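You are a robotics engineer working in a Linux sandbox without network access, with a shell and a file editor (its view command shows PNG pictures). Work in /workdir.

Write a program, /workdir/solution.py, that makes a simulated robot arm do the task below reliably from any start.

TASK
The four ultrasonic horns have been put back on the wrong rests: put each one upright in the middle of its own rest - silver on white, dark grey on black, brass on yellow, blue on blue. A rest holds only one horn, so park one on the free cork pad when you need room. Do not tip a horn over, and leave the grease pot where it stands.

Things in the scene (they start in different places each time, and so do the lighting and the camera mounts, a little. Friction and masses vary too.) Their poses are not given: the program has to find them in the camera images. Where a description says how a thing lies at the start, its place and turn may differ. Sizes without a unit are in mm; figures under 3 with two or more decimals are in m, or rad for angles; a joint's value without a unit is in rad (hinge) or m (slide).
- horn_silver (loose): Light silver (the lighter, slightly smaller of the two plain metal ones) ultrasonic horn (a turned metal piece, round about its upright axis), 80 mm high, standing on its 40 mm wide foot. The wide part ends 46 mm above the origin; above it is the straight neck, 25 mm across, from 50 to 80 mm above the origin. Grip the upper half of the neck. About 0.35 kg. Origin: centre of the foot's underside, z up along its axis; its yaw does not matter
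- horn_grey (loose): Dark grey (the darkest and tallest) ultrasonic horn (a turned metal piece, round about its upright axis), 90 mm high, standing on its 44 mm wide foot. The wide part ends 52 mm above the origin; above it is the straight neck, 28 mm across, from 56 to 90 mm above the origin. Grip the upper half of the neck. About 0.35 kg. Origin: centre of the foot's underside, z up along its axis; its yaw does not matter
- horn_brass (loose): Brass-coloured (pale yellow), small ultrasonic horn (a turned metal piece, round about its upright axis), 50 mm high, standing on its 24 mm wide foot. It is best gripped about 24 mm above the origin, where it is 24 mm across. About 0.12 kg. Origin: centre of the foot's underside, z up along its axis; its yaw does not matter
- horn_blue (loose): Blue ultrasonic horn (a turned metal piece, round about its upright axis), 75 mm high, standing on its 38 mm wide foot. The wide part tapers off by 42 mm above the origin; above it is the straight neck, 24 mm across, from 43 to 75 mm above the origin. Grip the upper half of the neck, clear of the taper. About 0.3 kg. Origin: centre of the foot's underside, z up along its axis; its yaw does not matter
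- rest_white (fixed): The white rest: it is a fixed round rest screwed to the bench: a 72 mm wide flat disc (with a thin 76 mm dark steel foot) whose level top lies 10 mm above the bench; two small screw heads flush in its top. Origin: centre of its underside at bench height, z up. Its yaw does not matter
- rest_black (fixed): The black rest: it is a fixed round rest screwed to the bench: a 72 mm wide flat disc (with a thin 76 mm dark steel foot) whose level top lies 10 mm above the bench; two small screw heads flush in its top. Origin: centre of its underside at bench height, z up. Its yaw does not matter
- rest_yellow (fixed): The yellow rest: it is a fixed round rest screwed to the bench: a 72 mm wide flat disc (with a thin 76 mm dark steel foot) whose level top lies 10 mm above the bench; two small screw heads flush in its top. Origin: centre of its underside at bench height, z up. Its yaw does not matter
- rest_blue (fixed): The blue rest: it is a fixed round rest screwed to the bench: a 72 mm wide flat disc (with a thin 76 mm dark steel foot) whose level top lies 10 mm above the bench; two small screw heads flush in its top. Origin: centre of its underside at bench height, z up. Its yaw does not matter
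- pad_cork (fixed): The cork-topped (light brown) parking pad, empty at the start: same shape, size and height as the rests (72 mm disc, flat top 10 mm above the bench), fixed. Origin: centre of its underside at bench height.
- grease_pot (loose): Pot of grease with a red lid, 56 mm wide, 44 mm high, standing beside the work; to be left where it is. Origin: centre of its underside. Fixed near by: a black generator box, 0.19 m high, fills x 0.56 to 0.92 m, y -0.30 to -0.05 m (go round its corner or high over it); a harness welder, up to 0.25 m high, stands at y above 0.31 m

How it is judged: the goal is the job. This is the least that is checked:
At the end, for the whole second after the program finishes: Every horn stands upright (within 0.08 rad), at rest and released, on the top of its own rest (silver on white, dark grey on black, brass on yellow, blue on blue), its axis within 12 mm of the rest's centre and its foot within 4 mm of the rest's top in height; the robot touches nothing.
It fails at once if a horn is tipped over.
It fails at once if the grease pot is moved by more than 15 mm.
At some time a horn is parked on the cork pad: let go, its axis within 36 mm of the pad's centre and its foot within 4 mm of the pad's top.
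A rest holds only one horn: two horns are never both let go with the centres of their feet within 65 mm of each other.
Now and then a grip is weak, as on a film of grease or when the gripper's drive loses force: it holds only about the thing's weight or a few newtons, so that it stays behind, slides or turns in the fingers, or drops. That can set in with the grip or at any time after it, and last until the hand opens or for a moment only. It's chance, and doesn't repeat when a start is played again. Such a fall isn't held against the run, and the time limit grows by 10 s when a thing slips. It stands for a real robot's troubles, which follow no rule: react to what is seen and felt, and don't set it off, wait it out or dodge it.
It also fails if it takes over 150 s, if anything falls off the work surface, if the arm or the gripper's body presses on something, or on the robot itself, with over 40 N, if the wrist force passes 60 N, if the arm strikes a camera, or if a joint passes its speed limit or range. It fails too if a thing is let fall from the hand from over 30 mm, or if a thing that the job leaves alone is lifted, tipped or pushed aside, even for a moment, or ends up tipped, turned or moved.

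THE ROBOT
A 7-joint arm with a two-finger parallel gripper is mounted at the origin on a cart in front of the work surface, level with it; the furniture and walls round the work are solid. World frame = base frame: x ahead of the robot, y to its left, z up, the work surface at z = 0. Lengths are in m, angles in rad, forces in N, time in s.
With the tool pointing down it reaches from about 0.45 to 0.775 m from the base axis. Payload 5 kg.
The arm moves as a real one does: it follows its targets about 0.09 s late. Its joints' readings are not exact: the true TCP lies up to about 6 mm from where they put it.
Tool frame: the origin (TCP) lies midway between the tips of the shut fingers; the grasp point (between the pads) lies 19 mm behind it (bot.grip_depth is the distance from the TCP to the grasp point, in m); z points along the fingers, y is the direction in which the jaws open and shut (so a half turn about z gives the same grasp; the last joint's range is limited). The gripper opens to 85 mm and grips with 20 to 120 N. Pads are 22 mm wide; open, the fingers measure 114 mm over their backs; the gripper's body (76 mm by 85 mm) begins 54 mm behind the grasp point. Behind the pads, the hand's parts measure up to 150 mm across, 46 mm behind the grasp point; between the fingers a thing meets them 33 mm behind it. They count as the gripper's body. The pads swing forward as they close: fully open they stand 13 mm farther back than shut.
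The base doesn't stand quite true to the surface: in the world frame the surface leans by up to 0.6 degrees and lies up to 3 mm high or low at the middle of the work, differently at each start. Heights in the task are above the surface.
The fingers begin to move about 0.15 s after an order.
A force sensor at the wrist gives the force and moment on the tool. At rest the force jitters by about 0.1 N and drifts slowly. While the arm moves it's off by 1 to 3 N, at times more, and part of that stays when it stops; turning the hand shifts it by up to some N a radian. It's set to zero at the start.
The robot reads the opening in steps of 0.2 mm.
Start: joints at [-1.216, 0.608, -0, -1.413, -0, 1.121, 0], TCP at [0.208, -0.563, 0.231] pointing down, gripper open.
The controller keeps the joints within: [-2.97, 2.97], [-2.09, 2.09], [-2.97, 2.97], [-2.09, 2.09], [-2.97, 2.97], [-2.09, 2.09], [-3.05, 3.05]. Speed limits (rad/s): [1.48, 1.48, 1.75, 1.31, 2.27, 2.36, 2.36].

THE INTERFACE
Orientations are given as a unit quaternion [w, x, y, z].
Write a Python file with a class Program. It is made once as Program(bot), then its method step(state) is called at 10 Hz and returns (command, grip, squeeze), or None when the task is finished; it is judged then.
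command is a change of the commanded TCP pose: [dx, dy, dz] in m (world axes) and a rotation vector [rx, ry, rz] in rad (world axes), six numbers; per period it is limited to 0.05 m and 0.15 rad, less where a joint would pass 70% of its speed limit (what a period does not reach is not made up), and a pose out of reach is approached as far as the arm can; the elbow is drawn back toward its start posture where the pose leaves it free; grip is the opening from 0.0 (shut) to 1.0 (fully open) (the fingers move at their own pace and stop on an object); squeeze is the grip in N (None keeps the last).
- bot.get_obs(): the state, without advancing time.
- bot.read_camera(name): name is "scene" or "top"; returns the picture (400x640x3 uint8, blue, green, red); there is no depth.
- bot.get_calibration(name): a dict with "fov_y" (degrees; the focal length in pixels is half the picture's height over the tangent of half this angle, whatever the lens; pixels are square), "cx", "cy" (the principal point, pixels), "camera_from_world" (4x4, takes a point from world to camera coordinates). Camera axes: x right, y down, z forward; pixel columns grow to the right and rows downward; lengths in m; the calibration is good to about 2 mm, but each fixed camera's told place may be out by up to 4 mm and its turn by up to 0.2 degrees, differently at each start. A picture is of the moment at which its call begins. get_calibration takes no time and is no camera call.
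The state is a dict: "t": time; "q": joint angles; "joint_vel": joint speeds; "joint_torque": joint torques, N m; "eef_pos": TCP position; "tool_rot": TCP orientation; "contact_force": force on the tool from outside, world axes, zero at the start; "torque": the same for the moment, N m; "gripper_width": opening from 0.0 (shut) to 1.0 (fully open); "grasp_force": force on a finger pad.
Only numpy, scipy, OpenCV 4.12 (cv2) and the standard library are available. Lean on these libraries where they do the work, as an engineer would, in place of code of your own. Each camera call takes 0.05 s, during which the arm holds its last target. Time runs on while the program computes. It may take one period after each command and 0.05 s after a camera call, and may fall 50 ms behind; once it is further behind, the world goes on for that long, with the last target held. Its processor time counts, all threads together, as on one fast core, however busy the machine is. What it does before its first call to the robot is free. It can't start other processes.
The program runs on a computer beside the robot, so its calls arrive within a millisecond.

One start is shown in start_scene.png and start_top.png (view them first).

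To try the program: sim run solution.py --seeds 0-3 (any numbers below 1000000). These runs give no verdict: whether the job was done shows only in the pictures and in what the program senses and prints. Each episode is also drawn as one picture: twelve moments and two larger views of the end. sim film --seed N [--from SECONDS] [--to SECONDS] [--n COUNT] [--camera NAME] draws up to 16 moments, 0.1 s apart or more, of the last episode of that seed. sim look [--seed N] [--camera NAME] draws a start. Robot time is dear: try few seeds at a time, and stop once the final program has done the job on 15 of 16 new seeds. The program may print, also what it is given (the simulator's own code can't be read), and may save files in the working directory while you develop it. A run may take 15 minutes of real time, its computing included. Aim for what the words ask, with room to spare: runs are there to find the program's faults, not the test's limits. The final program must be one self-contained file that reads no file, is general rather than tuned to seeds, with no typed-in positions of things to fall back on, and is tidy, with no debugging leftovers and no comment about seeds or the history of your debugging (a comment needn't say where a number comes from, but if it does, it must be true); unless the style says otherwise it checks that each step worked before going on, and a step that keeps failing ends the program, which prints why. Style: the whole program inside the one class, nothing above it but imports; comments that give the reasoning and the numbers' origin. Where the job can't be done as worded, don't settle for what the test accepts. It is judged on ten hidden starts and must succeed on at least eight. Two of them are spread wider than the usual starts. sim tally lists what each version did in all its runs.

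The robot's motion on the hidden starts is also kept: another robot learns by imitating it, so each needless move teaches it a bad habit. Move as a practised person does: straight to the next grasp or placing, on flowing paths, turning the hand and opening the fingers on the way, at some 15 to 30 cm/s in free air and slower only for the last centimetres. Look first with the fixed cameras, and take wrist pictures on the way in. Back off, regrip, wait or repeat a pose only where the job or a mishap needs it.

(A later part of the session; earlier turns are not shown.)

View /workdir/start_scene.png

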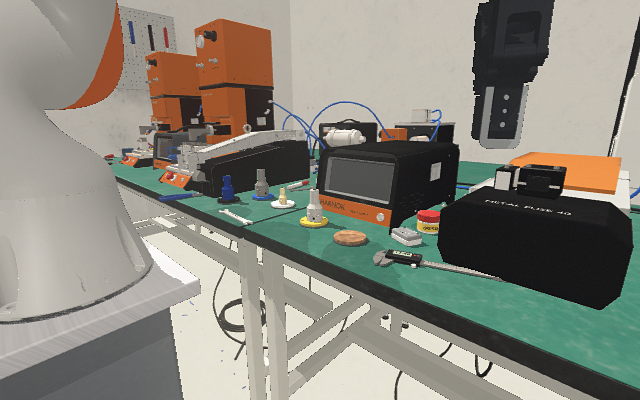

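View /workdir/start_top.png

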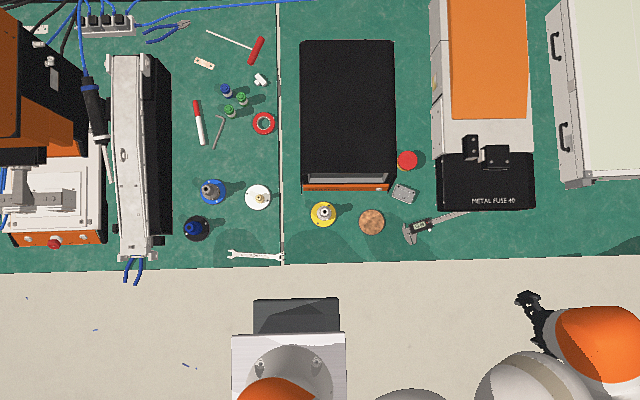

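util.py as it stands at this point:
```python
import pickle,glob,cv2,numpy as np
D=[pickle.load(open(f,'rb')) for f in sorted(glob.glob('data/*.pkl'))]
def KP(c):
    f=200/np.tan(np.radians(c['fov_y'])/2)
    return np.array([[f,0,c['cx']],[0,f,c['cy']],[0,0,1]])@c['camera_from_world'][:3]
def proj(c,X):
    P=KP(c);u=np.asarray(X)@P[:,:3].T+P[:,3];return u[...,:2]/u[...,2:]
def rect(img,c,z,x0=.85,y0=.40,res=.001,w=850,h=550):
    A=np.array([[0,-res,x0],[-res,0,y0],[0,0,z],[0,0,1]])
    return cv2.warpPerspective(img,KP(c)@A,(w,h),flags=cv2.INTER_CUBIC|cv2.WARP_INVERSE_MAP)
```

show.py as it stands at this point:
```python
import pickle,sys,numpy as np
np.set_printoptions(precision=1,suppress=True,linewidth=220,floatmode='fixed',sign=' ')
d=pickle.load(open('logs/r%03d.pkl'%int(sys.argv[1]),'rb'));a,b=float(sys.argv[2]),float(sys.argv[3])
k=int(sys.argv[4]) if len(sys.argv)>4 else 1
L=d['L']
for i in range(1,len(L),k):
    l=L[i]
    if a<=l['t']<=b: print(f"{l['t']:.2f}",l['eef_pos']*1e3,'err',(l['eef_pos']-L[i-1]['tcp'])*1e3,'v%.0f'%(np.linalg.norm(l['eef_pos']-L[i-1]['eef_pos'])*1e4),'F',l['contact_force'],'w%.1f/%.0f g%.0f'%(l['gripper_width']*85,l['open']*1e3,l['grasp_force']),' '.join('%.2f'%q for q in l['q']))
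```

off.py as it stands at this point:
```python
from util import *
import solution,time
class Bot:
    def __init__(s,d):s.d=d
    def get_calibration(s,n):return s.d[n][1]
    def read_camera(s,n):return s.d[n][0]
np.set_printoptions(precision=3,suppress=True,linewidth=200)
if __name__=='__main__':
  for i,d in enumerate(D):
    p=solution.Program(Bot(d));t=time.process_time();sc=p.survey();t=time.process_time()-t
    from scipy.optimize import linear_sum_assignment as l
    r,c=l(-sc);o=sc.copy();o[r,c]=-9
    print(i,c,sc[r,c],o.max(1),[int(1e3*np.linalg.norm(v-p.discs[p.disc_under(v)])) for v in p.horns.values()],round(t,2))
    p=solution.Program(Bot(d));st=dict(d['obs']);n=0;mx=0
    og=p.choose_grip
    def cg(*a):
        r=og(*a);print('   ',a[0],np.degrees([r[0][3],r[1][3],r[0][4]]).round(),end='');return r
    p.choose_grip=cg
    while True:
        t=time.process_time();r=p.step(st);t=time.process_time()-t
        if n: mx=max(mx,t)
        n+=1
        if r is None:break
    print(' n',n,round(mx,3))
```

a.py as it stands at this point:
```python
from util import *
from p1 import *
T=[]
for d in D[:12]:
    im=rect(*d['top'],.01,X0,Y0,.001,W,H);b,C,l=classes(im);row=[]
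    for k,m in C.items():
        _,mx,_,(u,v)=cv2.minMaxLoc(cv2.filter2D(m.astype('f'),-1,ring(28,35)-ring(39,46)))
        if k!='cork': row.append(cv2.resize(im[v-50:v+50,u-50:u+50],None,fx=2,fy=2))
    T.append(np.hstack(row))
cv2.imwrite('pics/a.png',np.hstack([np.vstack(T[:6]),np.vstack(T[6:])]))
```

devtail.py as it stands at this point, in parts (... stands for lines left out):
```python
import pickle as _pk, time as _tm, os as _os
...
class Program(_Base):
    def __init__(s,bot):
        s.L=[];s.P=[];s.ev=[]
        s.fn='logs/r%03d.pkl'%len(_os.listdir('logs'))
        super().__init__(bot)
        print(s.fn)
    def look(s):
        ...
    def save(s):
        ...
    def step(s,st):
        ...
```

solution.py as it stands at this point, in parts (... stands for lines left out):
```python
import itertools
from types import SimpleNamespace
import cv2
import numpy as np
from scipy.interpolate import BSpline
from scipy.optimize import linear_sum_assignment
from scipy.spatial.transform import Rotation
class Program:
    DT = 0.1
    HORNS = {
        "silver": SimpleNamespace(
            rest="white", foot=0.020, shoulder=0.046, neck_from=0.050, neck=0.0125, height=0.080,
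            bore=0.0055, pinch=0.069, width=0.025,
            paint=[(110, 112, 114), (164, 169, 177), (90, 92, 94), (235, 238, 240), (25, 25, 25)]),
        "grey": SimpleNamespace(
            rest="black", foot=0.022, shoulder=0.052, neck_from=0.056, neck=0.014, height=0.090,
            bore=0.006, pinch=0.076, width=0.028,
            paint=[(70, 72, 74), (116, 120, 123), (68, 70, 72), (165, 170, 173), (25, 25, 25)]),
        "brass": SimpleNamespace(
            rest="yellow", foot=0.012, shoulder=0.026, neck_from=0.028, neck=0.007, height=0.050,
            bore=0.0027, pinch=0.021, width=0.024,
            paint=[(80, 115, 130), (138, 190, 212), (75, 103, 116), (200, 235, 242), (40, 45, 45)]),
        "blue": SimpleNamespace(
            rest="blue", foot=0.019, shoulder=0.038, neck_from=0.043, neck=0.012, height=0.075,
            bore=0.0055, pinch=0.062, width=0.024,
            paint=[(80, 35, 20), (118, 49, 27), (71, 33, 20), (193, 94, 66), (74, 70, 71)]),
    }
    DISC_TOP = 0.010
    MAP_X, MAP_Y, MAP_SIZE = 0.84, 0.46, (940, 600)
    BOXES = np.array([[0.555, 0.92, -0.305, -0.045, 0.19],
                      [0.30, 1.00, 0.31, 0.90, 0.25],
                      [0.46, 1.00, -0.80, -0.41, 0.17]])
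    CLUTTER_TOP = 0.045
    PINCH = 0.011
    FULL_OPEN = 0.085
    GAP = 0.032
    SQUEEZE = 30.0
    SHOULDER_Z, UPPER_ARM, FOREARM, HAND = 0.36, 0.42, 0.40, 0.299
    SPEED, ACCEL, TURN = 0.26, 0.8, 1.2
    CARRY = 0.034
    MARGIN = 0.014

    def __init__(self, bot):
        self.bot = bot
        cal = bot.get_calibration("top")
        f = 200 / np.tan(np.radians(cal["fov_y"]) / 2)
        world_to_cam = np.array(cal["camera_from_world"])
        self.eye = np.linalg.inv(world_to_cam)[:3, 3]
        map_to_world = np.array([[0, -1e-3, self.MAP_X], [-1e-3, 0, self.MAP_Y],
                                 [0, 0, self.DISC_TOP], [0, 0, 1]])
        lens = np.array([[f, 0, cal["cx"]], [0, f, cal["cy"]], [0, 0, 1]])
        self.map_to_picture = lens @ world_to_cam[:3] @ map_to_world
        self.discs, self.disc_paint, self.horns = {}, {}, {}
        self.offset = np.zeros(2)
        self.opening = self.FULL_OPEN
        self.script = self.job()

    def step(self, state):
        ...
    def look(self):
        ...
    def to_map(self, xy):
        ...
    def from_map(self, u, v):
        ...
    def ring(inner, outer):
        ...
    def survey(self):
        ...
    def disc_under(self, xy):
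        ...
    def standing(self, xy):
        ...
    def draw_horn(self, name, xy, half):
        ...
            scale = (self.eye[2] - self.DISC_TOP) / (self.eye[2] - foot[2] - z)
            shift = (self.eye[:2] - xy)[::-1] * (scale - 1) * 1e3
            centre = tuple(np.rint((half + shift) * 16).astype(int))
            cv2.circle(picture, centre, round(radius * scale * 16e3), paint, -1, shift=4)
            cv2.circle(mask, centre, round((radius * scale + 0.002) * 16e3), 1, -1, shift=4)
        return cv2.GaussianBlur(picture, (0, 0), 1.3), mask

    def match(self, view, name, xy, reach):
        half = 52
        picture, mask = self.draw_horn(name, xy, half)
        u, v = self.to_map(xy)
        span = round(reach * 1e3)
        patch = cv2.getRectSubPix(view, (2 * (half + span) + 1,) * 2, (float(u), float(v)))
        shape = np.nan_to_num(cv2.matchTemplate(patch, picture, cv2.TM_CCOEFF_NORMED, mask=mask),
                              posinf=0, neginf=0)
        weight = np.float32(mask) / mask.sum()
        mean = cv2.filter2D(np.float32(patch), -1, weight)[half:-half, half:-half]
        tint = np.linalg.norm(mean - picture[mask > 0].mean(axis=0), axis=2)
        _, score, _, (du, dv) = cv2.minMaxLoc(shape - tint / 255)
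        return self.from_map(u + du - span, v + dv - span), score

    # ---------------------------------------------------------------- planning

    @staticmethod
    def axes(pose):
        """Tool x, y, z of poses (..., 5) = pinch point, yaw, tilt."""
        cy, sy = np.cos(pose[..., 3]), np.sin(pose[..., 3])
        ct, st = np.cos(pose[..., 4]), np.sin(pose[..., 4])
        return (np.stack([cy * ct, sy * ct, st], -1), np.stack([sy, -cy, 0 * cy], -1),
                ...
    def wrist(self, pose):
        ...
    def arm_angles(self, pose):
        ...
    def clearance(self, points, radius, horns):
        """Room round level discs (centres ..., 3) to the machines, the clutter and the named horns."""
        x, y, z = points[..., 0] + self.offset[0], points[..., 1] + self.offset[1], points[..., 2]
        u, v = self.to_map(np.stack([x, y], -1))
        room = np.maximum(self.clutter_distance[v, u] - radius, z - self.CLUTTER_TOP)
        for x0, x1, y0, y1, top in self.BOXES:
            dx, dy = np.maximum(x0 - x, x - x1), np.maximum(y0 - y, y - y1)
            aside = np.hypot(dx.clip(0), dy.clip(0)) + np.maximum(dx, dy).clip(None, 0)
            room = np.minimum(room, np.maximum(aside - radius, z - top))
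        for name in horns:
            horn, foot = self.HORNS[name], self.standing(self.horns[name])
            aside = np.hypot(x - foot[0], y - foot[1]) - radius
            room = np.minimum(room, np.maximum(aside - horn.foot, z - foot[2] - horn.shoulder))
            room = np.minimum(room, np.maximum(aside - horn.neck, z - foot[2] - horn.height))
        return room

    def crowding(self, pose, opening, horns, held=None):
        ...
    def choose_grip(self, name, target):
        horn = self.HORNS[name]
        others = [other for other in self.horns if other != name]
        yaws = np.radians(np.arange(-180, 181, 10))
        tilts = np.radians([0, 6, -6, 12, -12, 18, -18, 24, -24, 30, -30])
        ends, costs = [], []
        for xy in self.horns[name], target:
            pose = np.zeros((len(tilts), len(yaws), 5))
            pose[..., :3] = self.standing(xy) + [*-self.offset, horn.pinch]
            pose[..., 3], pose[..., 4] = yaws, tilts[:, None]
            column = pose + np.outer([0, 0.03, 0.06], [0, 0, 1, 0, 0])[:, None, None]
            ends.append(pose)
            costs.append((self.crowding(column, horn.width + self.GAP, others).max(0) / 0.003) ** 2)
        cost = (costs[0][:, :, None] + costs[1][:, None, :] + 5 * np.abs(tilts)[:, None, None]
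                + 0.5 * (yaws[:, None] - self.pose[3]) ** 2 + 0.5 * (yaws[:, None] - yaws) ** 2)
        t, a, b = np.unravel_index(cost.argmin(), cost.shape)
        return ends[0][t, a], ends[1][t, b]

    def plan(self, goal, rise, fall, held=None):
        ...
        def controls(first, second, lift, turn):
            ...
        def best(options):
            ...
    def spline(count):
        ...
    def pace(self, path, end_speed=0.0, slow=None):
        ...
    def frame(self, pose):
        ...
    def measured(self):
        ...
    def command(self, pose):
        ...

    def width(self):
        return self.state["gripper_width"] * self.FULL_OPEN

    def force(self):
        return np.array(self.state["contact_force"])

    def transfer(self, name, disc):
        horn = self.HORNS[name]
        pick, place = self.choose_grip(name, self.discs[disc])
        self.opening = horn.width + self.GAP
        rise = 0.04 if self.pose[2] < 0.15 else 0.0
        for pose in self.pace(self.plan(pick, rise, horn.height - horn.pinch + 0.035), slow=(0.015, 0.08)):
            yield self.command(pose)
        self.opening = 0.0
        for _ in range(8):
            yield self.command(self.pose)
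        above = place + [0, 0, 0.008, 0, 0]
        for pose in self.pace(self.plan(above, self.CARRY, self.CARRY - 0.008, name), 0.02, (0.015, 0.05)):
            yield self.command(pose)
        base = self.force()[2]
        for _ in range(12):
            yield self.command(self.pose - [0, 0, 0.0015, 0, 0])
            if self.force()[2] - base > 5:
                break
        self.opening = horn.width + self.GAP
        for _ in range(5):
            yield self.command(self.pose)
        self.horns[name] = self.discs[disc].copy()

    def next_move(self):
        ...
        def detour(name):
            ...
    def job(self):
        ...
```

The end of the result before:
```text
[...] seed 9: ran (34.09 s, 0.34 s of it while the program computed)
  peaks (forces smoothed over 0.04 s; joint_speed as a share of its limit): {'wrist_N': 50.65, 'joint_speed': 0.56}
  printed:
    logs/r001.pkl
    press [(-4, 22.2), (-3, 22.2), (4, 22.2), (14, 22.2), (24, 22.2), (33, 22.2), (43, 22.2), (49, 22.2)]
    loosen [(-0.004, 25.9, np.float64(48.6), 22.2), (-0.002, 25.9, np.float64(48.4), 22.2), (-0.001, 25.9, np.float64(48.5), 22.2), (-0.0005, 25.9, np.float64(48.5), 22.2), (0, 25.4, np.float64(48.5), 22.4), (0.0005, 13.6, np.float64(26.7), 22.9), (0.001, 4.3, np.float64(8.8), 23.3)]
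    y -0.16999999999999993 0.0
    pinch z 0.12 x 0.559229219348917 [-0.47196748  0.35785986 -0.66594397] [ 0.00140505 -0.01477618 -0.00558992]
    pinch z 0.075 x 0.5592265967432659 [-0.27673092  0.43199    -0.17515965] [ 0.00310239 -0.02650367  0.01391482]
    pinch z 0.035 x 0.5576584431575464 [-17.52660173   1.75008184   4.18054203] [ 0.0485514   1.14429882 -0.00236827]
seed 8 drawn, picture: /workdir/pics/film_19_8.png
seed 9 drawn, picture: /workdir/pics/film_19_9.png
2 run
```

```bash
cd /workdir; sed -i "s|s.fn='logs/r%03d.pkl'%len(_os.listdir('logs'))|s.fn='logs/r%d.pkl'%int(abs(bot.get_calibration('top')['camera_from_world'][0,3])*1e6%100000)|" devtail.py; sed -i "s/r%03d/r%d/" show.py; cat > a.py <<'E'
from util import *
import solution
from scipy.spatial.transform import Rotation as R
T=[]
for f in ('logs/r001.pkl',):
  d=pickle.load(open(f,'rb'));c=d['cal']['scene']
  for p in d['P']:
    if p[1] in('open','shut','up'):
        st=p[3];u=proj(c,st['eef_pos']);u0,v0=int(u[0])-28,int(u[1])-70
        im=cv2.resize(p[2][v0:v0+110,u0:u0+56],None,fx=9,fy=9,interpolation=cv2.INTER_CUBIC)
        M=R.from_quat(st['tool_rot'],scalar_first=True).as_matrix();w=st['gripper_width']*.085/2
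        for sy in(-1,1):
            q=proj(c,st['eef_pos']+np.array([[-.011,sy*w,0],[.011,sy*w,0],[.011,sy*w,-.037],[-.011,sy*w,-.037]])@M.T)
            cv2.polylines(im,[np.int32((q-[u0,v0]+.5)*9)],True,(0,0,255),1)
        T.append(im)
cv2.imwrite('pics/a.png',np.hstack(T))
E
python3 a.py
```

View /workdir/pics/a.png

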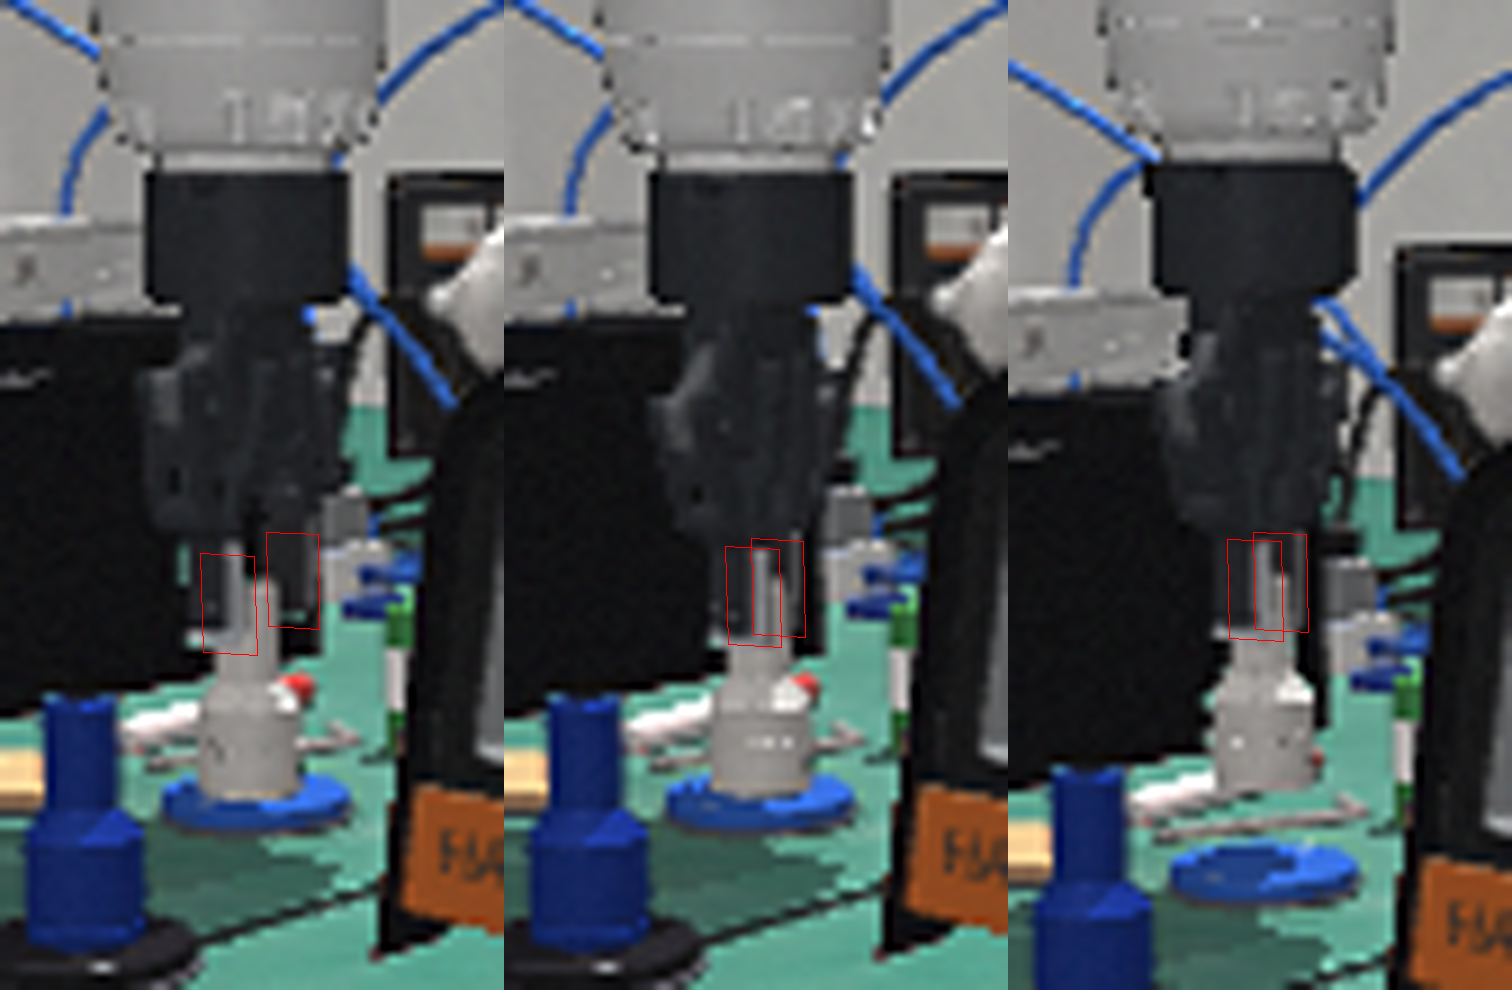

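```bash
cd /workdir; python3 - <<'E'
s=open('solution.py').read()
s=s[:s.index("    def transfer(self")]
s=s.replace('''    BOXES = np.array([[0.555, 0.92, -0.305, -0.045, 0.19],
                      [0.30, 1.00, 0.31, 0.90, 0.25],
                      [0.46, 1.00, -0.80, -0.41, 0.17]])''','''    BOXES = np.array([[0.56, 0.92, -0.30, -0.05, 0.19, 0.23],
                      [0.30, 1.00, 0.31, 0.90, 0.25, 0.0],
                      [0.46, 1.00, -0.80, -0.41, 0.17, 0.0]])''')
s=s.replace('''top in self.BOXES:
            dx, dy = np.maximum(x0 - x, x - x1)''','''top, lean in self.BOXES:
            dx, dy = np.maximum(x0 + lean * z - x, x - x1)''')
s=s.replace("[0, 6, -6, 12, -12, 18, -18, 24, -24, 30, -30]","[0, 5, -5, 10, -10, 15, -15, 20, -20]")
s=s.replace("    CARRY = 0.034\n","    LIFT, HOVER = 0.038, 0.026\n    LIGHT_GRIP, PAD_STIFFNESS = 10.0, 23e3\n    BUMP = 12.0\n    CENTRED = 0.007\n    SEEN = 0.35\n    TRIES = 5\n")
s=s.replace("        self.offset = np.zeros(2)\n","        self.offset, self.offset_spread = np.zeros(2), 0.004 ** 2 * np.eye(2)\n        self.unchecked = {}\n")
s=s.replace('''    def match(self, view, name, xy, reach):''','''    def match(self, view, name, xy, reach):''')
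s=s.replace('''        _, score, _, (du, dv) = cv2.minMaxLoc(shape - tint / 255)
''','''        fit = shape - tint / 255
        for other in self.horns.keys() - {name}:
            ou, ov = self.to_map(self.horns[other])
            cv2.circle(fit, (int(ou - u + span), int(ov - v + span)), 30, -1, -1)
        _, score, _, (du, dv) = cv2.minMaxLoc(fit)
''')
s=s.replace('''    # ---------------------------------------------------------------- planning
''','''    def in_view(self, pose, xy):
        """Whether the top camera sees past the arm to a horn at xy."""
        base, shoulder, _ = np.moveaxis(self.arm_angles(pose), -1, 0)
        elbow = self.UPPER_ARM * np.stack([np.sin(shoulder) * np.cos(base), np.sin(shoulder) * np.sin(base),
                                           np.cos(shoulder)], -1)
        wrist = self.wrist(pose)
        arm = np.concatenate([np.linspace(elbow, wrist, 8) + [0, 0, self.SHOULDER_Z],
                              np.linspace(wrist + [0, 0, self.SHOULDER_Z], pose[..., :3], 5)])
        sight = np.append(xy, 0.05) - self.eye
        miss = np.linalg.norm(np.cross(arm - self.eye, sight), axis=-1) / np.linalg.norm(sight)
        return miss.min(0) > 0.115

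    def check_placed(self):
        due = [name for name in self.unchecked if self.in_view(self.pose, self.horns[name])]
        view = self.look() if due else None
        for name in due:
            xy, score = self.match(view, name, self.horns[name], 0.018)
            if score > self.SEEN:
                self.horns[name] = xy
                model = self.unchecked.pop(name)
                if model:
                    self.learn_offset(xy, *model)

    def learn_offset(self, seen, slope, rest):
        spread = slope @ self.offset_spread @ slope.T + 0.002 ** 2 * np.eye(2)
        surprise = seen - slope @ self.offset - rest
        if surprise @ np.linalg.solve(spread, surprise) < 12:
            gain = self.offset_spread @ slope.T @ np.linalg.inv(spread)
            self.offset = self.offset + gain @ surprise
            self.offset_spread = (np.eye(2) - gain @ slope) @ self.offset_spread

    def search(self, view, name):
        xy, _ = self.match(view, name, self.horns[name], 0.15)
        xy, score = self.match(view, name, xy, 0.02)
        if score < self.SEEN:
            raise RuntimeError(f"the {name} horn is not to be seen standing anywhere near where it was let go")
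        self.horns[name] = xy
        self.unchecked.pop(name, None)

    # ---------------------------------------------------------------- planning
''')
s+='''    def follow(self, poses):
        """Move along the poses; on a bump, back off and return False."""
        rest, trail = self.force(), [self.pose] * 3
        for pose in poses:
            yield self.command(pose)
            trail.append(pose)
            if np.linalg.norm(self.force() - rest) > self.BUMP:
                for back in trail[-3:-6:-1]:
                    yield self.command(back)
                return False
        return True

    def let_go(self, name):
        self.opening = self.HORNS[name].width + self.GAP
        for _ in range(15):
            if self.width() > self.HORNS[name].width + 0.003:
                return
            yield self.command(self.pose)
        raise RuntimeError("the fingers do not open")

    def headroom(self):
        """How far the open hand must rise before it may move sideways."""
        tops = [self.standing(xy)[2] + self.HORNS[name].height for name, xy in self.horns.items()
                if np.linalg.norm(xy - self.pose[:2]) < 0.05]
        return max([0.0] + [top + self.PINCH + 0.022 - self.pose[2] for top in tops])

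    def stand_back_and_look(self):
        grid = np.array([[r * np.cos(a), r * np.sin(a), z, *self.pose[3:]]
                         for r in (0.46, 0.52, 0.58) for a in np.arange(-0.9, 0.7, 0.05)
                         for z in (0.16, 0.24)])
        corners = [self.horns[name] + 0.02 * np.array(side) for name in self.unchecked
                   for side in ((0, 1), (0, -1), (1, 0), (-1, 0))]
        cost = (np.linalg.norm(grid[:, :3] - self.pose[:3], axis=1)
                + 50 * self.crowding(grid, self.opening, self.horns)
                + sum(~self.in_view(grid, xy) for xy in corners))
        if not (yield from self.follow(self.pace(self.plan(grid[cost.argmin()], self.headroom(), 0.0)))):
            raise RuntimeError("the hand is blocked on its way out")
        yield self.command(self.pose)
        self.check_placed()
        for name in list(self.unchecked):
            if self.in_view(self.pose, self.horns[name]):
                self.search(self.look(), name)

    def grasp(self, name, pick):
        horn = self.HORNS[name]
        self.opening = horn.width + self.GAP
        path = self.plan(pick, self.headroom(), horn.height - horn.pinch + 0.035)
        poses = self.pace(path, slow=(0.015, 0.08))
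        if not (yield from self.follow(poses[:-1])):
            return False
        self.opening = 0.0
        yield self.command(poses[-1])
        self.check_placed()
        for _ in range(10):
            before = self.width()
            yield self.command(self.pose)
            if before < horn.width + self.GAP / 2 and before - self.width() < 0.0005:
                break
        return abs(self.width() - horn.width + 0.001) < 0.004 and self.state["grasp_force"] > self.SQUEEZE / 2

    def ease_grip(self):
        excess = self.state["grasp_force"] - self.LIGHT_GRIP
        if abs(excess) > 4:
            self.opening = self.width() + excess / self.PAD_STIFFNESS

    def carry(self, name, place):
        held, rest = self.width(), self.force()
        path = self.plan(place + [0, 0, 0.016, 0, 0], self.LIFT, self.HOVER - 0.016, name)
        poses = self.pace(path, 0.04)
        for count, pose in enumerate(poses):
            if len(poses) - count <= 3:
                self.ease_grip()
            yield self.command(pose)
            if self.width() < held - 0.003:
                return False
        return True

    def touch_down(self, expected):
        hanging = min(self.force()[2], 0.0)
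        while self.force()[2] < hanging + 3.5 and self.pose[2] > expected - 0.012:
            self.ease_grip()
            if self.state["grasp_force"] > self.LIGHT_GRIP + 6:
                drop = 0.0007
            else:
                drop = np.clip((self.pose[2] - expected - 0.002) / 2, 0.0015, 0.004)
            yield self.command(self.pose - [0, 0, drop, 0, 0])

    def transfer(self, name, disc):
        horn = self.HORNS[name]
        for _ in range(self.TRIES):
            pick, place = self.choose_grip(name, self.discs[disc])
            self.unchecked.pop(name, None)
            if (yield from self.grasp(name, pick)):
                along = np.outer([np.cos(place[3]), np.sin(place[3])], [np.cos(pick[3]), np.sin(pick[3])])
                slope, stick_out = np.eye(2) - along, along @ (self.horns[name] - pick[:2])
                place[:2] = self.discs[disc] - slope @ self.offset - stick_out
                if (yield from self.carry(name, place)):
                    yield from self.touch_down(place[2])
                    yield from self.let_go(name)
                    self.horns[name] = self.discs[disc].copy()
                    self.unchecked[name] = slope, place[:2] + stick_out
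                    self.check_placed()
                    return
                self.horns[name] = self.pose[:2] + self.offset
                if self.width() > 0.008:
                    yield from self.touch_down(horn.pinch)
            print(f"{self.state['t']:.1f} s: no sound hold on the {name} horn")
            yield from self.let_go(name)
            self.unchecked[name] = None
            yield from self.stand_back_and_look()
        raise RuntimeError(f"the {name} horn could not be moved in {self.TRIES} tries")

    def next_move(self):
        def free(disc, name):
            return all(np.linalg.norm(xy - self.discs[disc]) > 0.07
                       for other, xy in self.horns.items() if other != name)

        def detour(name):
            at, cork, home = self.horns[name], self.discs["cork"], self.discs[self.HORNS[name].rest]
            legs = np.linalg.norm([at - self.pose[:2], at - cork, cork - home, at - home], axis=1)
            return legs @ [1, 2, 2, -2]

        wrong = [name for name, xy in self.horns.items()
                 if np.linalg.norm(xy - self.discs[self.HORNS[name].rest]) > self.CENTRED]
        wrong.sort(key=lambda name: np.linalg.norm(self.horns[name] - self.pose[:2]))
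        for name in wrong:
            if free(self.HORNS[name].rest, name):
                return name, self.HORNS[name].rest
        if not wrong:
            return None
        can_park = [name for name in wrong if free("cork", name)]
        if not can_park:
            raise RuntimeError("no rest is free and neither is the cork pad")
        return min(can_park, key=detour), "cork"

    def job(self):
        tcp, turn = self.measured()
        x, _, z = turn.as_matrix().T
        self.pose = np.r_[tcp - self.PINCH * z, np.arctan2(x[1], x[0]), 0.0]
        self.survey()
        for _ in range(14):
            if move := self.next_move():
                yield from self.transfer(*move)
            elif self.unchecked:
                yield from self.stand_back_and_look()
            else:
                print("Every horn stands in the middle of its own rest.")
                return
        raise RuntimeError("the horns keep ending up off the middle of their rests")
'''
open('solution.py','w').write(s)
E
cat >> devtail.py <<'E'
    def match(s,view,name,xy,reach):
        r=super().match(view,name,xy,reach)
        if len(s.L)>1: print('    t%.1f see %s score %.2f off'%(s.state['t'],name,r[1]),np.round((r[0]-xy)*1e3),'e',np.round(s.offset*1e3,1)); s.ev.append((len(s.P)-1,name,r[0],r[1]))
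        return r
    def grasp(s,name,pick):
        r=yield from super().grasp(name,pick)
        print('t%.1f grasp %s'%(s.state['t'],name),r,'w%.1f g%.0f fz%.0f'%(s.width()*1e3,s.state['grasp_force'],s.force()[2]),np.round(pick[:2],2),np.degrees(pick[3:]).round(),end=' ')
        return r
    def touch_down(s,ex):
        yield from super().touch_down(ex)
        print('| t%.1f down dz %.1f g%.0f fz%.0f'%(s.state['t'],(s.pose[2]-ex)*1e3,s.state['grasp_force'],s.force()[2]))
E
cat solution.py devtail.py > dev.py; sim run dev.py --seeds 0-1
```

```text
seed 0: ran (31.87 s, 0.32 s of it while the program computed)
  peaks (forces smoothed over 0.04 s; joint_speed as a share of its limit): {'wrist_N': 29.11, 'joint_speed': 0.57}
  printed:
    logs/r63759.pkl
    t3.9 grasp silver True w22.9 g29 fz6 [ 0.49 -0.01] [-70.   0.] | t5.9 down dz -1.0 g13 fz26
        t7.6 see silver score 0.28 off [4. 2.] e [0. 0.]
    t8.0 grasp blue True w23.1 g30 fz2 [0.64 0.21] [-70.   0.] | t10.0 down dz 12.0 g5 fz8
    t12.2 grasp silver True w22.9 g29 fz4 [0.59 0.11] [-70.   0.] | t14.1 down dz -1.0 g11 fz22
        t14.3 see blue score 0.43 off [5. 2.] e [0. 0.]
        t16.3 see silver score 0.49 off [4. 2.] e [4.  1.5]
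    t16.7 grasp grey True w24.9 g29 fz8 [0.47 0.14] [-70.   0.] | t18.6 down dz -1.0 g9 fz18
        t21.0 see grey score 0.64 off [1. 1.] e [4.1 1.5]
    t21.5 grasp brass True w22.0 g30 fz6 [ 0.46 -0.15] [-70.   0.] | t24.0 down dz 0.5 g9 fz5
    t26.3 grasp grey True w24.9 g29 fz4 [0.59 0.11] [-70.   0.] | t29.0 down dz -4.0 g9 fz18
        t29.2 see brass score 0.70 off [-1.  0.] e [4.5 1.6]
        t30.5 see grey score 0.61 off [ 0. -1.] e [4.3 1.6]
    Every horn stands in the middle of its own rest.
seed 1: ran (30.29 s, 0.29 s of it while the program computed)
  peaks (forces smoothed over 0.04 s; joint_speed as a share of its limit): {'wrist_N': 25.3, 'joint_speed': 0.53}
  printed:
    logs/r71793.pkl
    t4.3 grasp silver True w21.6 g29 fz4 [0.6 0.1] [-70.   0.] | t6.3 down dz -1.0 g12 fz15
        t9.3 see silver score 0.56 off [0. 0.] e [0. 0.]
    t9.8 grasp brass True w22.2 g31 fz5 [ 0.43 -0.2 ] [-70.   0.] | t12.8 down dz -2.5 g9 fz16
        t14.9 see brass score 0.57 off [0. 1.] e [0. 0.]
    t15.3 grasp grey True w24.5 g29 fz4 [ 0.47 -0.07] [-70.   0.] | t17.2 down dz -1.0 g10 fz14
        t19.8 see grey score 0.62 off [1. 0.] e [0.1 0.1]
    t20.3 grasp blue True w22.9 g29 fz3 [0.43 0.18] [-70.   0.] | t22.7 down dz -2.5 g10 fz19
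        t25.1 see blue score 0.68 off [0. 0.] e [0.4 0.2]
    t25.5 grasp silver True w21.6 g29 fz4 [0.53 0.23] [-70.   0.] | t27.4 down dz -1.0 g12 fz8
        t28.9 see silver score 0.59 off [0. 0.] e [0.4 0.2]
    Every horn stands in the middle of its own rest.
seed 0 drawn, picture: /workdir/pics/film_21_0.png
seed 1 drawn, picture: /workdir/pics/film_21_1.png
2 run
```

```bash
cd /workdir; python3 show.py 63759 5 10.8 | cut -c1-125; python3 - <<'E'
import pickle,numpy as np
for f in (63759,71793):
    L=pickle.load(open(f'/workdir/logs/r{f}.pkl','rb'))['L'];print(sorted(round(l['cpu'],2) for l in L)[-10:], np.abs(L[-1]['eef_pos']-L[-1]['tcp']))
E
```

View /workdir/pics/film_21_0.png

```text
5.07 [ 586.9  101.8   93.6] err [-3.7 -3.8  3.0] v127 F [ 0.8  0.6 -3.8] w23.5/23 g11 0.13 0.78 0.06 -1.51 -0.05 0.85 1.43
5.17 [ 590.3  105.4   88.8] err [-0.7 -0.6  4.8] v70 F [-0.2 -0.3 -3.0] w23.5/23 g11 0.14 0.80 0.05 -1.50 -0.05 0.85 1.43
5.27 [ 590.8  106.0   83.1] err [-0.2 -0.0  3.1] v57 F [ 0.3 -0.4 -3.5] w23.5/23 g11 0.14 0.81 0.05 -1.50 -0.05 0.84 1.43
5.37 [ 590.9  106.0   78.9] err [-0.1 -0.0  2.9] v42 F [-0.0  0.2 -2.9] w23.5/23 g11 0.14 0.81 0.05 -1.50 -0.05 0.83 1.43
5.47 [ 590.9  106.0   75.3] err [-0.1 -0.0  2.3] v37 F [-0.4  0.2 -3.3] w23.5/23 g11 0.15 0.82 0.05 -1.50 -0.05 0.82 1.43
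5.57 [ 590.8  106.0   72.6] err [-0.2 -0.0  1.1] v26 F [-0.3 -0.2 -3.3] w23.5/23 g11 0.15 0.82 0.05 -1.50 -0.05 0.82 1.43
5.67 [ 590.9  106.0   71.0] err [-0.1 -0.0  1.0] v16 F [ 0.1  0.1 -2.8] w23.5/23 g11 0.15 0.83 0.04 -1.50 -0.04 0.82 1.43
5.77 [ 590.9  106.0   69.5] err [-0.1 -0.0  1.0] v15 F [ 0.0  0.1 -3.2] w23.5/23 g11 0.15 0.83 0.04 -1.50 -0.04 0.81 1.43
5.87 [ 591.3  106.0   68.8] err [ 0.3 -0.0  1.8] v9 F [-5.1 -1.4 26.3] w23.5/57 g13 0.15 0.83 0.04 -1.50 -0.04 0.81 1.43
5.97 [ 591.4  106.0   67.9] err [ 0.4  0.0  0.9] v8 F [-4.6 -1.8 28.1] w23.5/57 g15 0.15 0.83 0.04 -1.50 -0.04 0.81 1.43
6.07 [ 591.2  106.0   67.4] err [ 0.2  0.0  0.4] v6 F [-0.3  0.3 -0.1] w29.4/56 g0 0.15 0.83 0.04 -1.50 -0.04 0.81 1.43
6.17 [ 590.9  106.0   68.2] err [-0.1 -0.0 -2.7] v9 F [-0.4  0.2 -0.3] w44.3/56 g0 0.15 0.83 0.04 -1.50 -0.04 0.81 1.42
6.27 [ 590.8  106.0   74.3] err [-0.2 -0.1 -8.5] v60 F [-0.8 -0.4 -1.5] w55.9/56 g0 0.15 0.82 0.04 -1.50 -0.04 0.82 1.42
6.37 [ 591.0  106.2   86.8] err [ -0.3  -0.5 -12.1] v125 F [-0.4 -0.4 -1.0] w55.9/56 g0 0.15 0.80 0.03 -1.50 -0.03 0.84 1.42
6.47 [ 592.0  107.5  100.3] err [-0.9 -2.1 -7.2] v136 F [-0.9 -0.5  1.0] w55.9/56 g0 0.16 0.78 0.03 -1.49 -0.03 0.87 1.42
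6.57 [ 594.5  112.2  107.9] err [-3.1 -6.7 -2.8] v92 F [-1.1 -1.5  0.4] w55.9/56 g0 0.17 0.78 0.03 -1.48 -0.03 0.89 1.43
6.67 [ 600.1  123.2  110.7] err [ -5.9 -12.4  -0.5] v127 F [ 0.2 -1.3  0.2] w55.9/56 g0 0.18 0.79 0.03 -1.45 -0.03 0.91 1.44
6.77 [ 609.3  141.0  111.0] err [ -8.2 -17.0   0.5] v201 F [-0.4 -1.5 -0.4] w55.9/56 g0 0.21 0.81 0.03 -1.40 -0.03 0.93 1.47
6.87 [ 620.5  163.1  110.5] err [ -8.5 -17.5   0.6] v248 F [-0.1  0.2  1.0] w55.9/56 g0 0.24 0.84 0.03 -1.34 -0.03 0.96 1.50
6.97 [ 631.1  184.2  109.6] err [ -6.8 -13.8   1.0] v236 F [ 0.1  0.7  0.0] w55.9/56 g0 0.27 0.88 0.03 -1.27 -0.03 0.99 1.52
7.07 [ 638.8  199.8  107.6] err [-4.1 -8.0  2.5] v174 F [ 0.0  1.2  0.5] w55.9/56 g0 0.29 0.91 0.03 -1.23 -0.03 1.01 1.54
7.17 [ 643.1  208.3  102.6] err [-1.5 -3.0  6.4] v107 F [ 0.6  1.8  1.6] w55.9/56 g0 0.30 0.93 0.03 -1.20 -0.03 1.02 1.55
7.27 [ 644.7  211.3   92.5] err [-0.2 -0.6 10.7] v107 F [-0.4  1.2  0.9] w55.9/56 g0 0.30 0.95 0.03 -1.19 -0.02 1.01 1.55
7.37 [ 644.9  211.9   80.1] err [-0.1 -0.1  7.3] v124 F [ 0.1  0.5 -0.7] w55.9/56 g0 0.30 0.96 0.02 -1.19 -0.02 0.99 1.55
7.47 [ 644.9  212.0   71.0] err [-0.1 -0.0  6.1] v90 F [-0.1  0.3 -0.3] w55.9/0 g0 0.30 0.98 0.02 -1.19 -0.02 0.97 1.55
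7.57 [ 644.9  212.0   64.3] err [-0.1 -0.0  3.3] v68 F [-0.0  0.3 -0.7] w55.9/0 g0 0.31 0.99 0.02 -1.19 -0.02 0.96 1.55
7.72 [ 644.9  212.0   61.0] err [-0.1 -0.0  0.0] v33 F [ 0.3  0.4 -0.4] w42.8/0 g0 0.31 0.99 0.02 -1.19 -0.02 0.96 1.55
7.82 [ 644.9  212.0   61.0] err [-0.1 -0.0 -0.0] v0 F [-1.3 -0.0 -0.3] w28.0/0 g0 0.31 0.99 0.02 -1.19 -0.02 0.96 1.55
7.92 [ 645.1  212.0   61.1] err [ 0.1  0.0  0.1] v2 F [-0.3  0.5  2.1] w23.1/0 g30 0.31 0.99 0.02 -1.19 -0.02 0.96 1.55
8.02 [ 645.1  212.0   61.1] err [ 0.1  0.0  0.1] v0 F [-0.2 -0.0  2.4] w23.1/0 g30 0.31 0.99 0.02 -1.19 -0.02 0.96 1.55
8.12 [ 644.8  212.0   62.1] err [-0.2 -0.0 -2.8] v10 F [-0.3  0.3 -3.6] w23.1/0 g30 0.31 0.99 0.02 -1.19 -0.02 0.96 1.55
8.22 [ 644.7  211.8   68.0] err [-0.3  0.1 -8.5] v59 F [-0.8  0.4 -4.0] w23.1/0 g30 0.31 0.98 0.02 -1.19 -0.02 0.97 1.55
8.32 [ 645.0  210.9   79.3] err [-0.5  1.8 -9.7] v113 F [-0.3  0.5 -3.1] w23.1/0 g30 0.31 0.96 0.02 -1.19 -0.02 0.99 1.55
8.42 [ 646.0  206.9   89.7] err [-1.0  6.0 -5.1] v112 F [-0.5  1.1 -1.6] w23.1/0 g30 0.30 0.95 0.02 -1.19 -0.02 1.00 1.54
8.52 [ 647.8  196.5   95.0] err [-2.2 12.6 -2.2] v118 F [-1.0  2.1 -2.4] w23.1/0 g30 0.29 0.94 0.02 -1.20 -0.02 1.01 1.52
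8.62 [ 650.9  178.0   97.3] err [-2.7 18.1 -1.1] v189 F [-0.2  0.2 -3.2] w23.1/0 g30 0.26 0.93 0.02 -1.20 -0.01 1.01 1.50
8.72 [ 653.9  153.9   98.3] err [-1.5 19.5 -0.5] v243 F [ 0.6  0.1 -1.9] w23.1/0 g30 0.22 0.92 0.01 -1.22 -0.01 1.00 1.46
8.82 [ 654.9  128.5   98.7] err [ 1.0 19.5 -0.3] v255 F [ 0.2  0.7 -3.9] w23.1/0 g30 0.19 0.91 0.01 -1.24 -0.01 0.99 1.42
8.92 [ 651.9  103.5   98.8] err [ 5.0 17.9 -0.2] v251 F [ 0.3 -0.3 -2.2] w23.1/0 g30 0.15 0.90 0.01 -1.27 -0.01 0.98 1.39
9.02 [ 643.1   81.0   98.8] err [10.4 15.3 -0.1] v242 F [ 0.9 -0.6 -2.6] w23.1/0 g30 0.12 0.87 0.01 -1.31 -0.01 0.95 1.36
9.12 [ 628.3   62.4   98.6] err [ 13.9  11.6   0.2] v239 F [ 0.2 -1.3 -2.3] w23.1/0 g30 0.09 0.84 0.01 -1.38 -0.01 0.92 1.33
9.22 [ 609.8   48.2   98.1] err [ 15.2   8.8   0.5] v233 F [-0.3 -1.4 -3.6] w23.1/0 g30 0.07 0.80 0.01 -1.45 -0.01 0.88 1.31
9.32 [ 589.9   37.2   97.1] err [ 16.0   7.3   0.9] v228 F [ 0.3 -0.0 -3.1] w23.1/0 g30 0.06 0.77 0.01 -1.53 -0.01 0.85 1.29
9.42 [ 568.8   27.8   95.7] err [ 16.8   6.6   1.3] v231 F [ 0.2 -0.4 -2.4] w23.1/0 g30 0.04 0.73 0.01 -1.60 -0.01 0.81 1.28
9.52 [ 546.8   19.4   93.7] err [ 17.4   6.1   1.7] v236 F [-0.5  0.1 -3.2] w23.1/0 g30 0.03 0.70 0.01 -1.68 -0.01 0.77 1.26
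9.62 [ 524.5   11.6   91.2] err [ 17.0   5.4   2.0] v238 F [ 1.2 -0.1 -2.4] w23.1/24 g30 0.01 0.67 0.01 -1.75 -0.01 0.72 1.25
9.72 [ 504.5    5.2   88.6] err [ 12.3   3.7   1.8] v211 F [-1.7 -0.4 -3.5] w23.1/24 g30 0.00 0.64 0.01 -1.81 -0.01 0.69 1.24
9.82 [ 491.2    1.2   85.8] err [ 6.2  1.9  2.5] v142 F [-1.1 -0.2 -1.4] w23.9/23 g1 -0.00 0.62 0.01 -1.86 -0.01 0.66 1.23
9.92 [485.3  -0.7  81.6] err [ 1.3  0.3  4.6] v74 F [-0.7  0.2  1.4] w23.9/23 g0 -0.01 0.62 0.01 -1.87 -0.01 0.64 1.23
10.02 [484.4  -1.0  76.4] err [ 0.4  0.0  3.4] v52 F [ 1.1  1.2  8.2] w23.7/56 g5 -0.01 0.63 0.01 -1.88 -0.01 0.63 1.23
10.12 [484.4  -0.9  73.6] err [ 0.4  0.1  0.6] v28 F [  2.6   1.4  10.2] w23.7/56 g6 -0.01 0.64 0.01 -1.88 -0.01 0.62 1.23
10.22 [484.2  -1.0  73.1] err [ 0.2  0.0  0.1] v6 F [-0.5  0.1 -0.3] w29.4/57 g0 -0.01 0.64 0.01 -1.88 -0.01 0.62 1.23
10.32 [483.9  -1.0  74.2] err [-0.1  0.0 -2.5] v11 F [-0.2 -0.3 -0.5] w44.3/57 g0 -0.01 0.64 0.01 -1.88 -0.01 0.63 1.23
10.42 [483.9  -1.0  79.8] err [-0.2 -0.0 -7.8] v57 F [-0.3  0.3 -0.7] w56.7/57 g0 -0.01 0.63 0.01 -1.88 -0.01 0.64 1.23
10.52 [484.4  -0.6  90.6] err [-0.8 -0.8 -9.3] v107 F [-0.3 -0.3 -0.5] w56.9/57 g0 -0.01 0.60 0.01 -1.88 -0.01 0.66 1.23
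10.62 [ 486.6    1.4  100.4] err [-2.9 -3.1 -4.6] v103 F [-0.3 -0.8  0.9] w56.9/57 g0 -0.00 0.59 0.01 -1.87 -0.01 0.69 1.23
10.72 [ 492.4    7.1  105.4] err [-7.0 -7.3 -2.2] v95 F [-0.9 -1.2  1.6] w56.9/57 g0 0.01 0.59 0.01 -1.85 -0.01 0.71 1.24
[0.02, 0.03, 0.03, 0.03, 0.03, 0.04, 0.04, 0.06, 0.07, 0.57] [4.86310561e-05 2.77236662e-04 7.46902153e-05]
[0.02, 0.02, 0.02, 0.03, 0.03, 0.03, 0.04, 0.04, 0.04, 0.49] [0.00018996 0.00013972 0.00023374]
```

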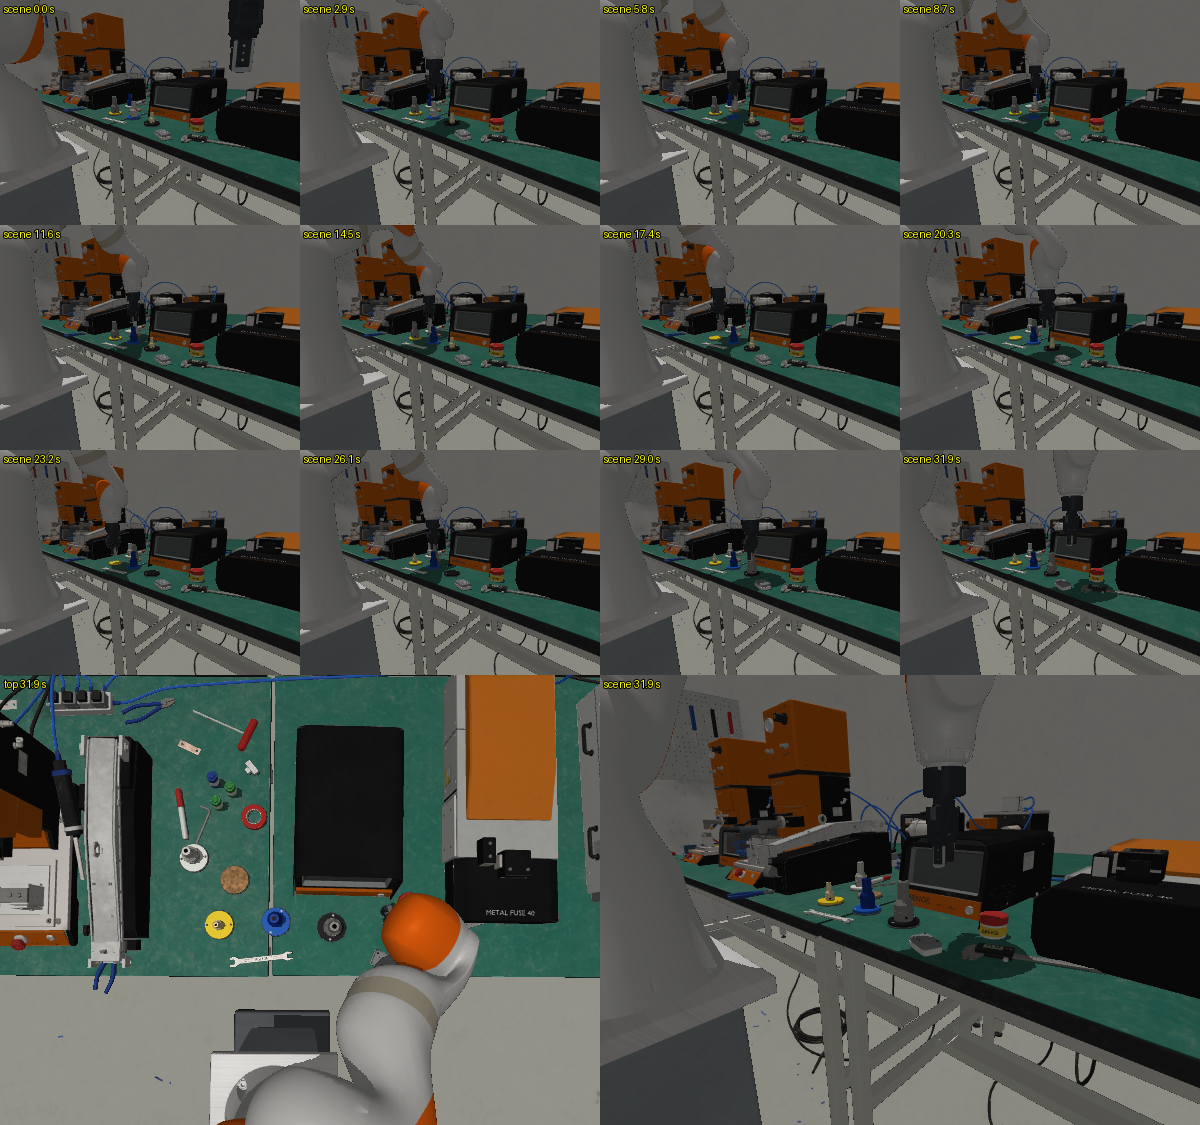

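```bash
cd /workdir; cat > crops.py <<'E'
import pickle,glob,sys,cv2,numpy as np,solution
from off import Bot
T=[]
for f in sys.argv[1:]:
    d=pickle.load(open(f,'rb'))
    if 'discs' not in d: continue
    p=solution.Program(Bot({'top':(0,d['cal']['top'])}));p.look=lambda:d['P'][0][2];p.survey();p.horns={}
    for i,n,xy,sc in d['ev']:
        v=d['P'][i][2];xy2,s2=p.match(v,n,xy,.01);u,w=p.to_map(xy2)
        c=cv2.getRectSubPix(v,(105,105),(float(u),float(w)));t,m=p.draw_horn(n,xy2,52)
        c=np.vstack([c,t]);c=cv2.resize(c,None,fx=1.5,fy=1.5);cv2.putText(c,'%.2f %.2f'%(sc,s2),(2,14),0,.5,(0,0,255),2);T.append(c)
while len(T)%10:T.append(T[0]*0)
cv2.imwrite('pics/a.png',np.vstack([np.hstack(T[i:i+10]) for i in range(0,len(T),10)]))
E
python3 crops.py logs/r63759.pkl logs/r71793.pkl
```

View /workdir/pics/a.png

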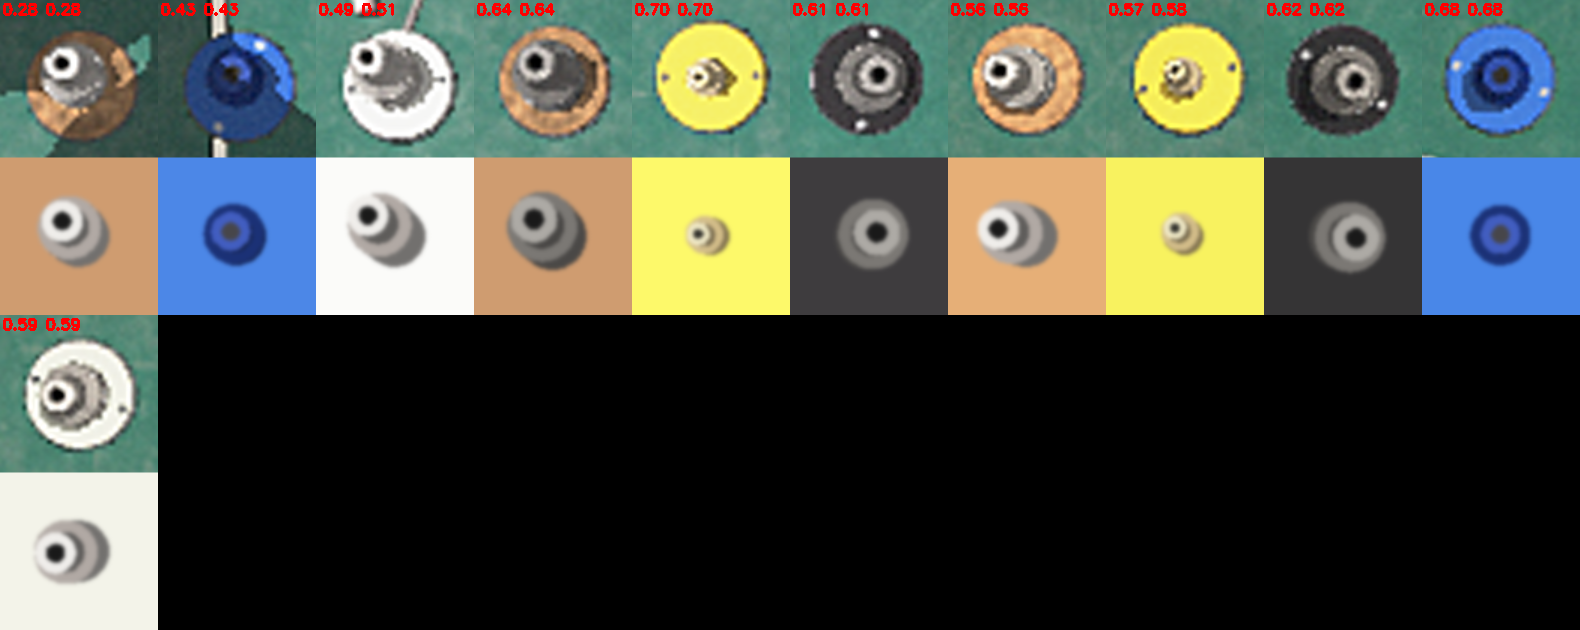

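```bash
cd /workdir; cat > fitp.py <<'E'
from off import *
import itertools
S={n:[] for n in solution.Program.HORNS}
for d in D:
    p=solution.Program(Bot(d));p.survey();v=p.look()
    for n,xy in p.horns.items():
        u,w=p.to_map(xy);S[n].append((p,xy,cv2.getRectSubPix(v,(105,105),(float(u),float(w)))))
def labels(p,n,xy,face,bore,sh,nk):
    h=p.HORNS[n];lab=np.zeros((105,105),np.uint8)
    lv=[(0,h.foot),(sh,h.foot),(h.neck_from,nk),(h.height,nk)]
    sl=[(z,r,k+1) for k,(a,b) in enumerate(zip(lv,lv[1:])) for z,r in np.linspace(a,b,10)]+[(h.height,face,4),(h.height,bore,5)]
    for z,r,k in sl:
        s=(p.eye[2]-.01)/(p.eye[2]-.01-z);c=tuple(np.rint((52+(p.eye[:2]-xy)[::-1]*(s-1)*1e3)*16).astype(int))
        cv2.circle(lab,c,round(r*s*16e3),k,-1,shift=4)
    return lab
for n,h in solution.Program.HORNS.items():
    best=[]
    for df,db,dn,ds in itertools.product((0,1,2,3),(0,1,2),(0,1) if n=='brass' else (0,),(0,3,6)):
        A=[];b=[]
        for p,xy,im in S[n]:
            lab=labels(p,n,xy,h.neck+dn/1e3-df/1e3,h.bore-db/1e3,h.shoulder-ds/1e3,h.neck+dn/1e3)
            M=np.stack([cv2.GaussianBlur(np.float32(lab==k),(0,0),1.0) for k in range(6)],-1)
            m=np.hypot(*np.mgrid[-52:53,-52:53])<200;m=cv2.dilate(np.uint8(labels(p,n,xy,h.neck,h.bore,h.shoulder,h.neck)>0),np.ones((3,3)))>0
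            A.append(M[m][:,1:]);b.append(im[m]-M[m][:,:1]*p.disc_paint[p.disc_under(xy)])
        A=np.vstack(A);b=np.vstack(b);c=np.linalg.lstsq(A,b,rcond=None)[0].clip(0,255)
        best.append((round(np.std(A@c-b),1),df,db,dn,ds,c.astype(int).tolist()))
    best.sort();print(n,*best[:3],[b[0] for b in best if b[1:5]==(0,0,0,0)],sep='\n ')
E
python3 fitp.py
```

```text
silver
 (np.float64(33.8), 2, 1, 0, 6, [[107, 106, 111], [164, 171, 178], [84, 91, 93], [240, 242, 245], [21, 21, 22]])
 (np.float64(34.4), 2, 1, 0, 3, [[111, 110, 116], [164, 172, 179], [84, 91, 93], [240, 242, 245], [21, 21, 22]])
 (np.float64(35.0), 1, 1, 0, 6, [[107, 106, 111], [164, 171, 178], [63, 69, 70], [222, 225, 228], [26, 26, 27]])
 [np.float64(43.3)]
grey
 (np.float64(30.8), 3, 1, 0, 6, [[75, 76, 81], [116, 120, 124], [77, 80, 79], [197, 202, 210], [15, 16, 15]])
 (np.float64(31.6), 2, 1, 0, 6, [[75, 76, 81], [117, 121, 125], [64, 66, 64], [182, 188, 195], [18, 20, 18]])
 (np.float64(31.6), 3, 1, 0, 3, [[77, 78, 83], [118, 122, 126], [77, 80, 79], [197, 202, 210], [15, 16, 15]])
 [np.float64(40.0)]
brass
 (np.float64(34.3), 0, 0, 0, 3, [[86, 101, 107], [142, 187, 206], [38, 55, 64], [207, 234, 240], [64, 74, 74]])
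 (np.float64(34.3), 0, 0, 0, 6, [[83, 94, 98], [140, 184, 204], [39, 56, 65], [207, 234, 240], [64, 74, 74]])
 (np.float64(34.5), 1, 0, 0, 3, [[86, 100, 106], [145, 190, 209], [68, 89, 100], [242, 255, 255], [47, 57, 58]])
 [np.float64(34.8)]
blue
 (np.float64(25.3), 1, 0, 0, 6, [[69, 46, 39], [117, 52, 32], [75, 41, 29], [212, 103, 70], [63, 66, 69]])
 (np.float64(25.4), 0, 0, 0, 6, [[70, 46, 39], [115, 51, 32], [54, 29, 19], [195, 96, 66], [67, 68, 70]])
 (np.float64(25.5), 0, 1, 0, 6, [[70, 46, 39], [116, 51, 32], [55, 29, 19], [189, 95, 66], [42, 63, 71]])
 [np.float64(27.7)]
```

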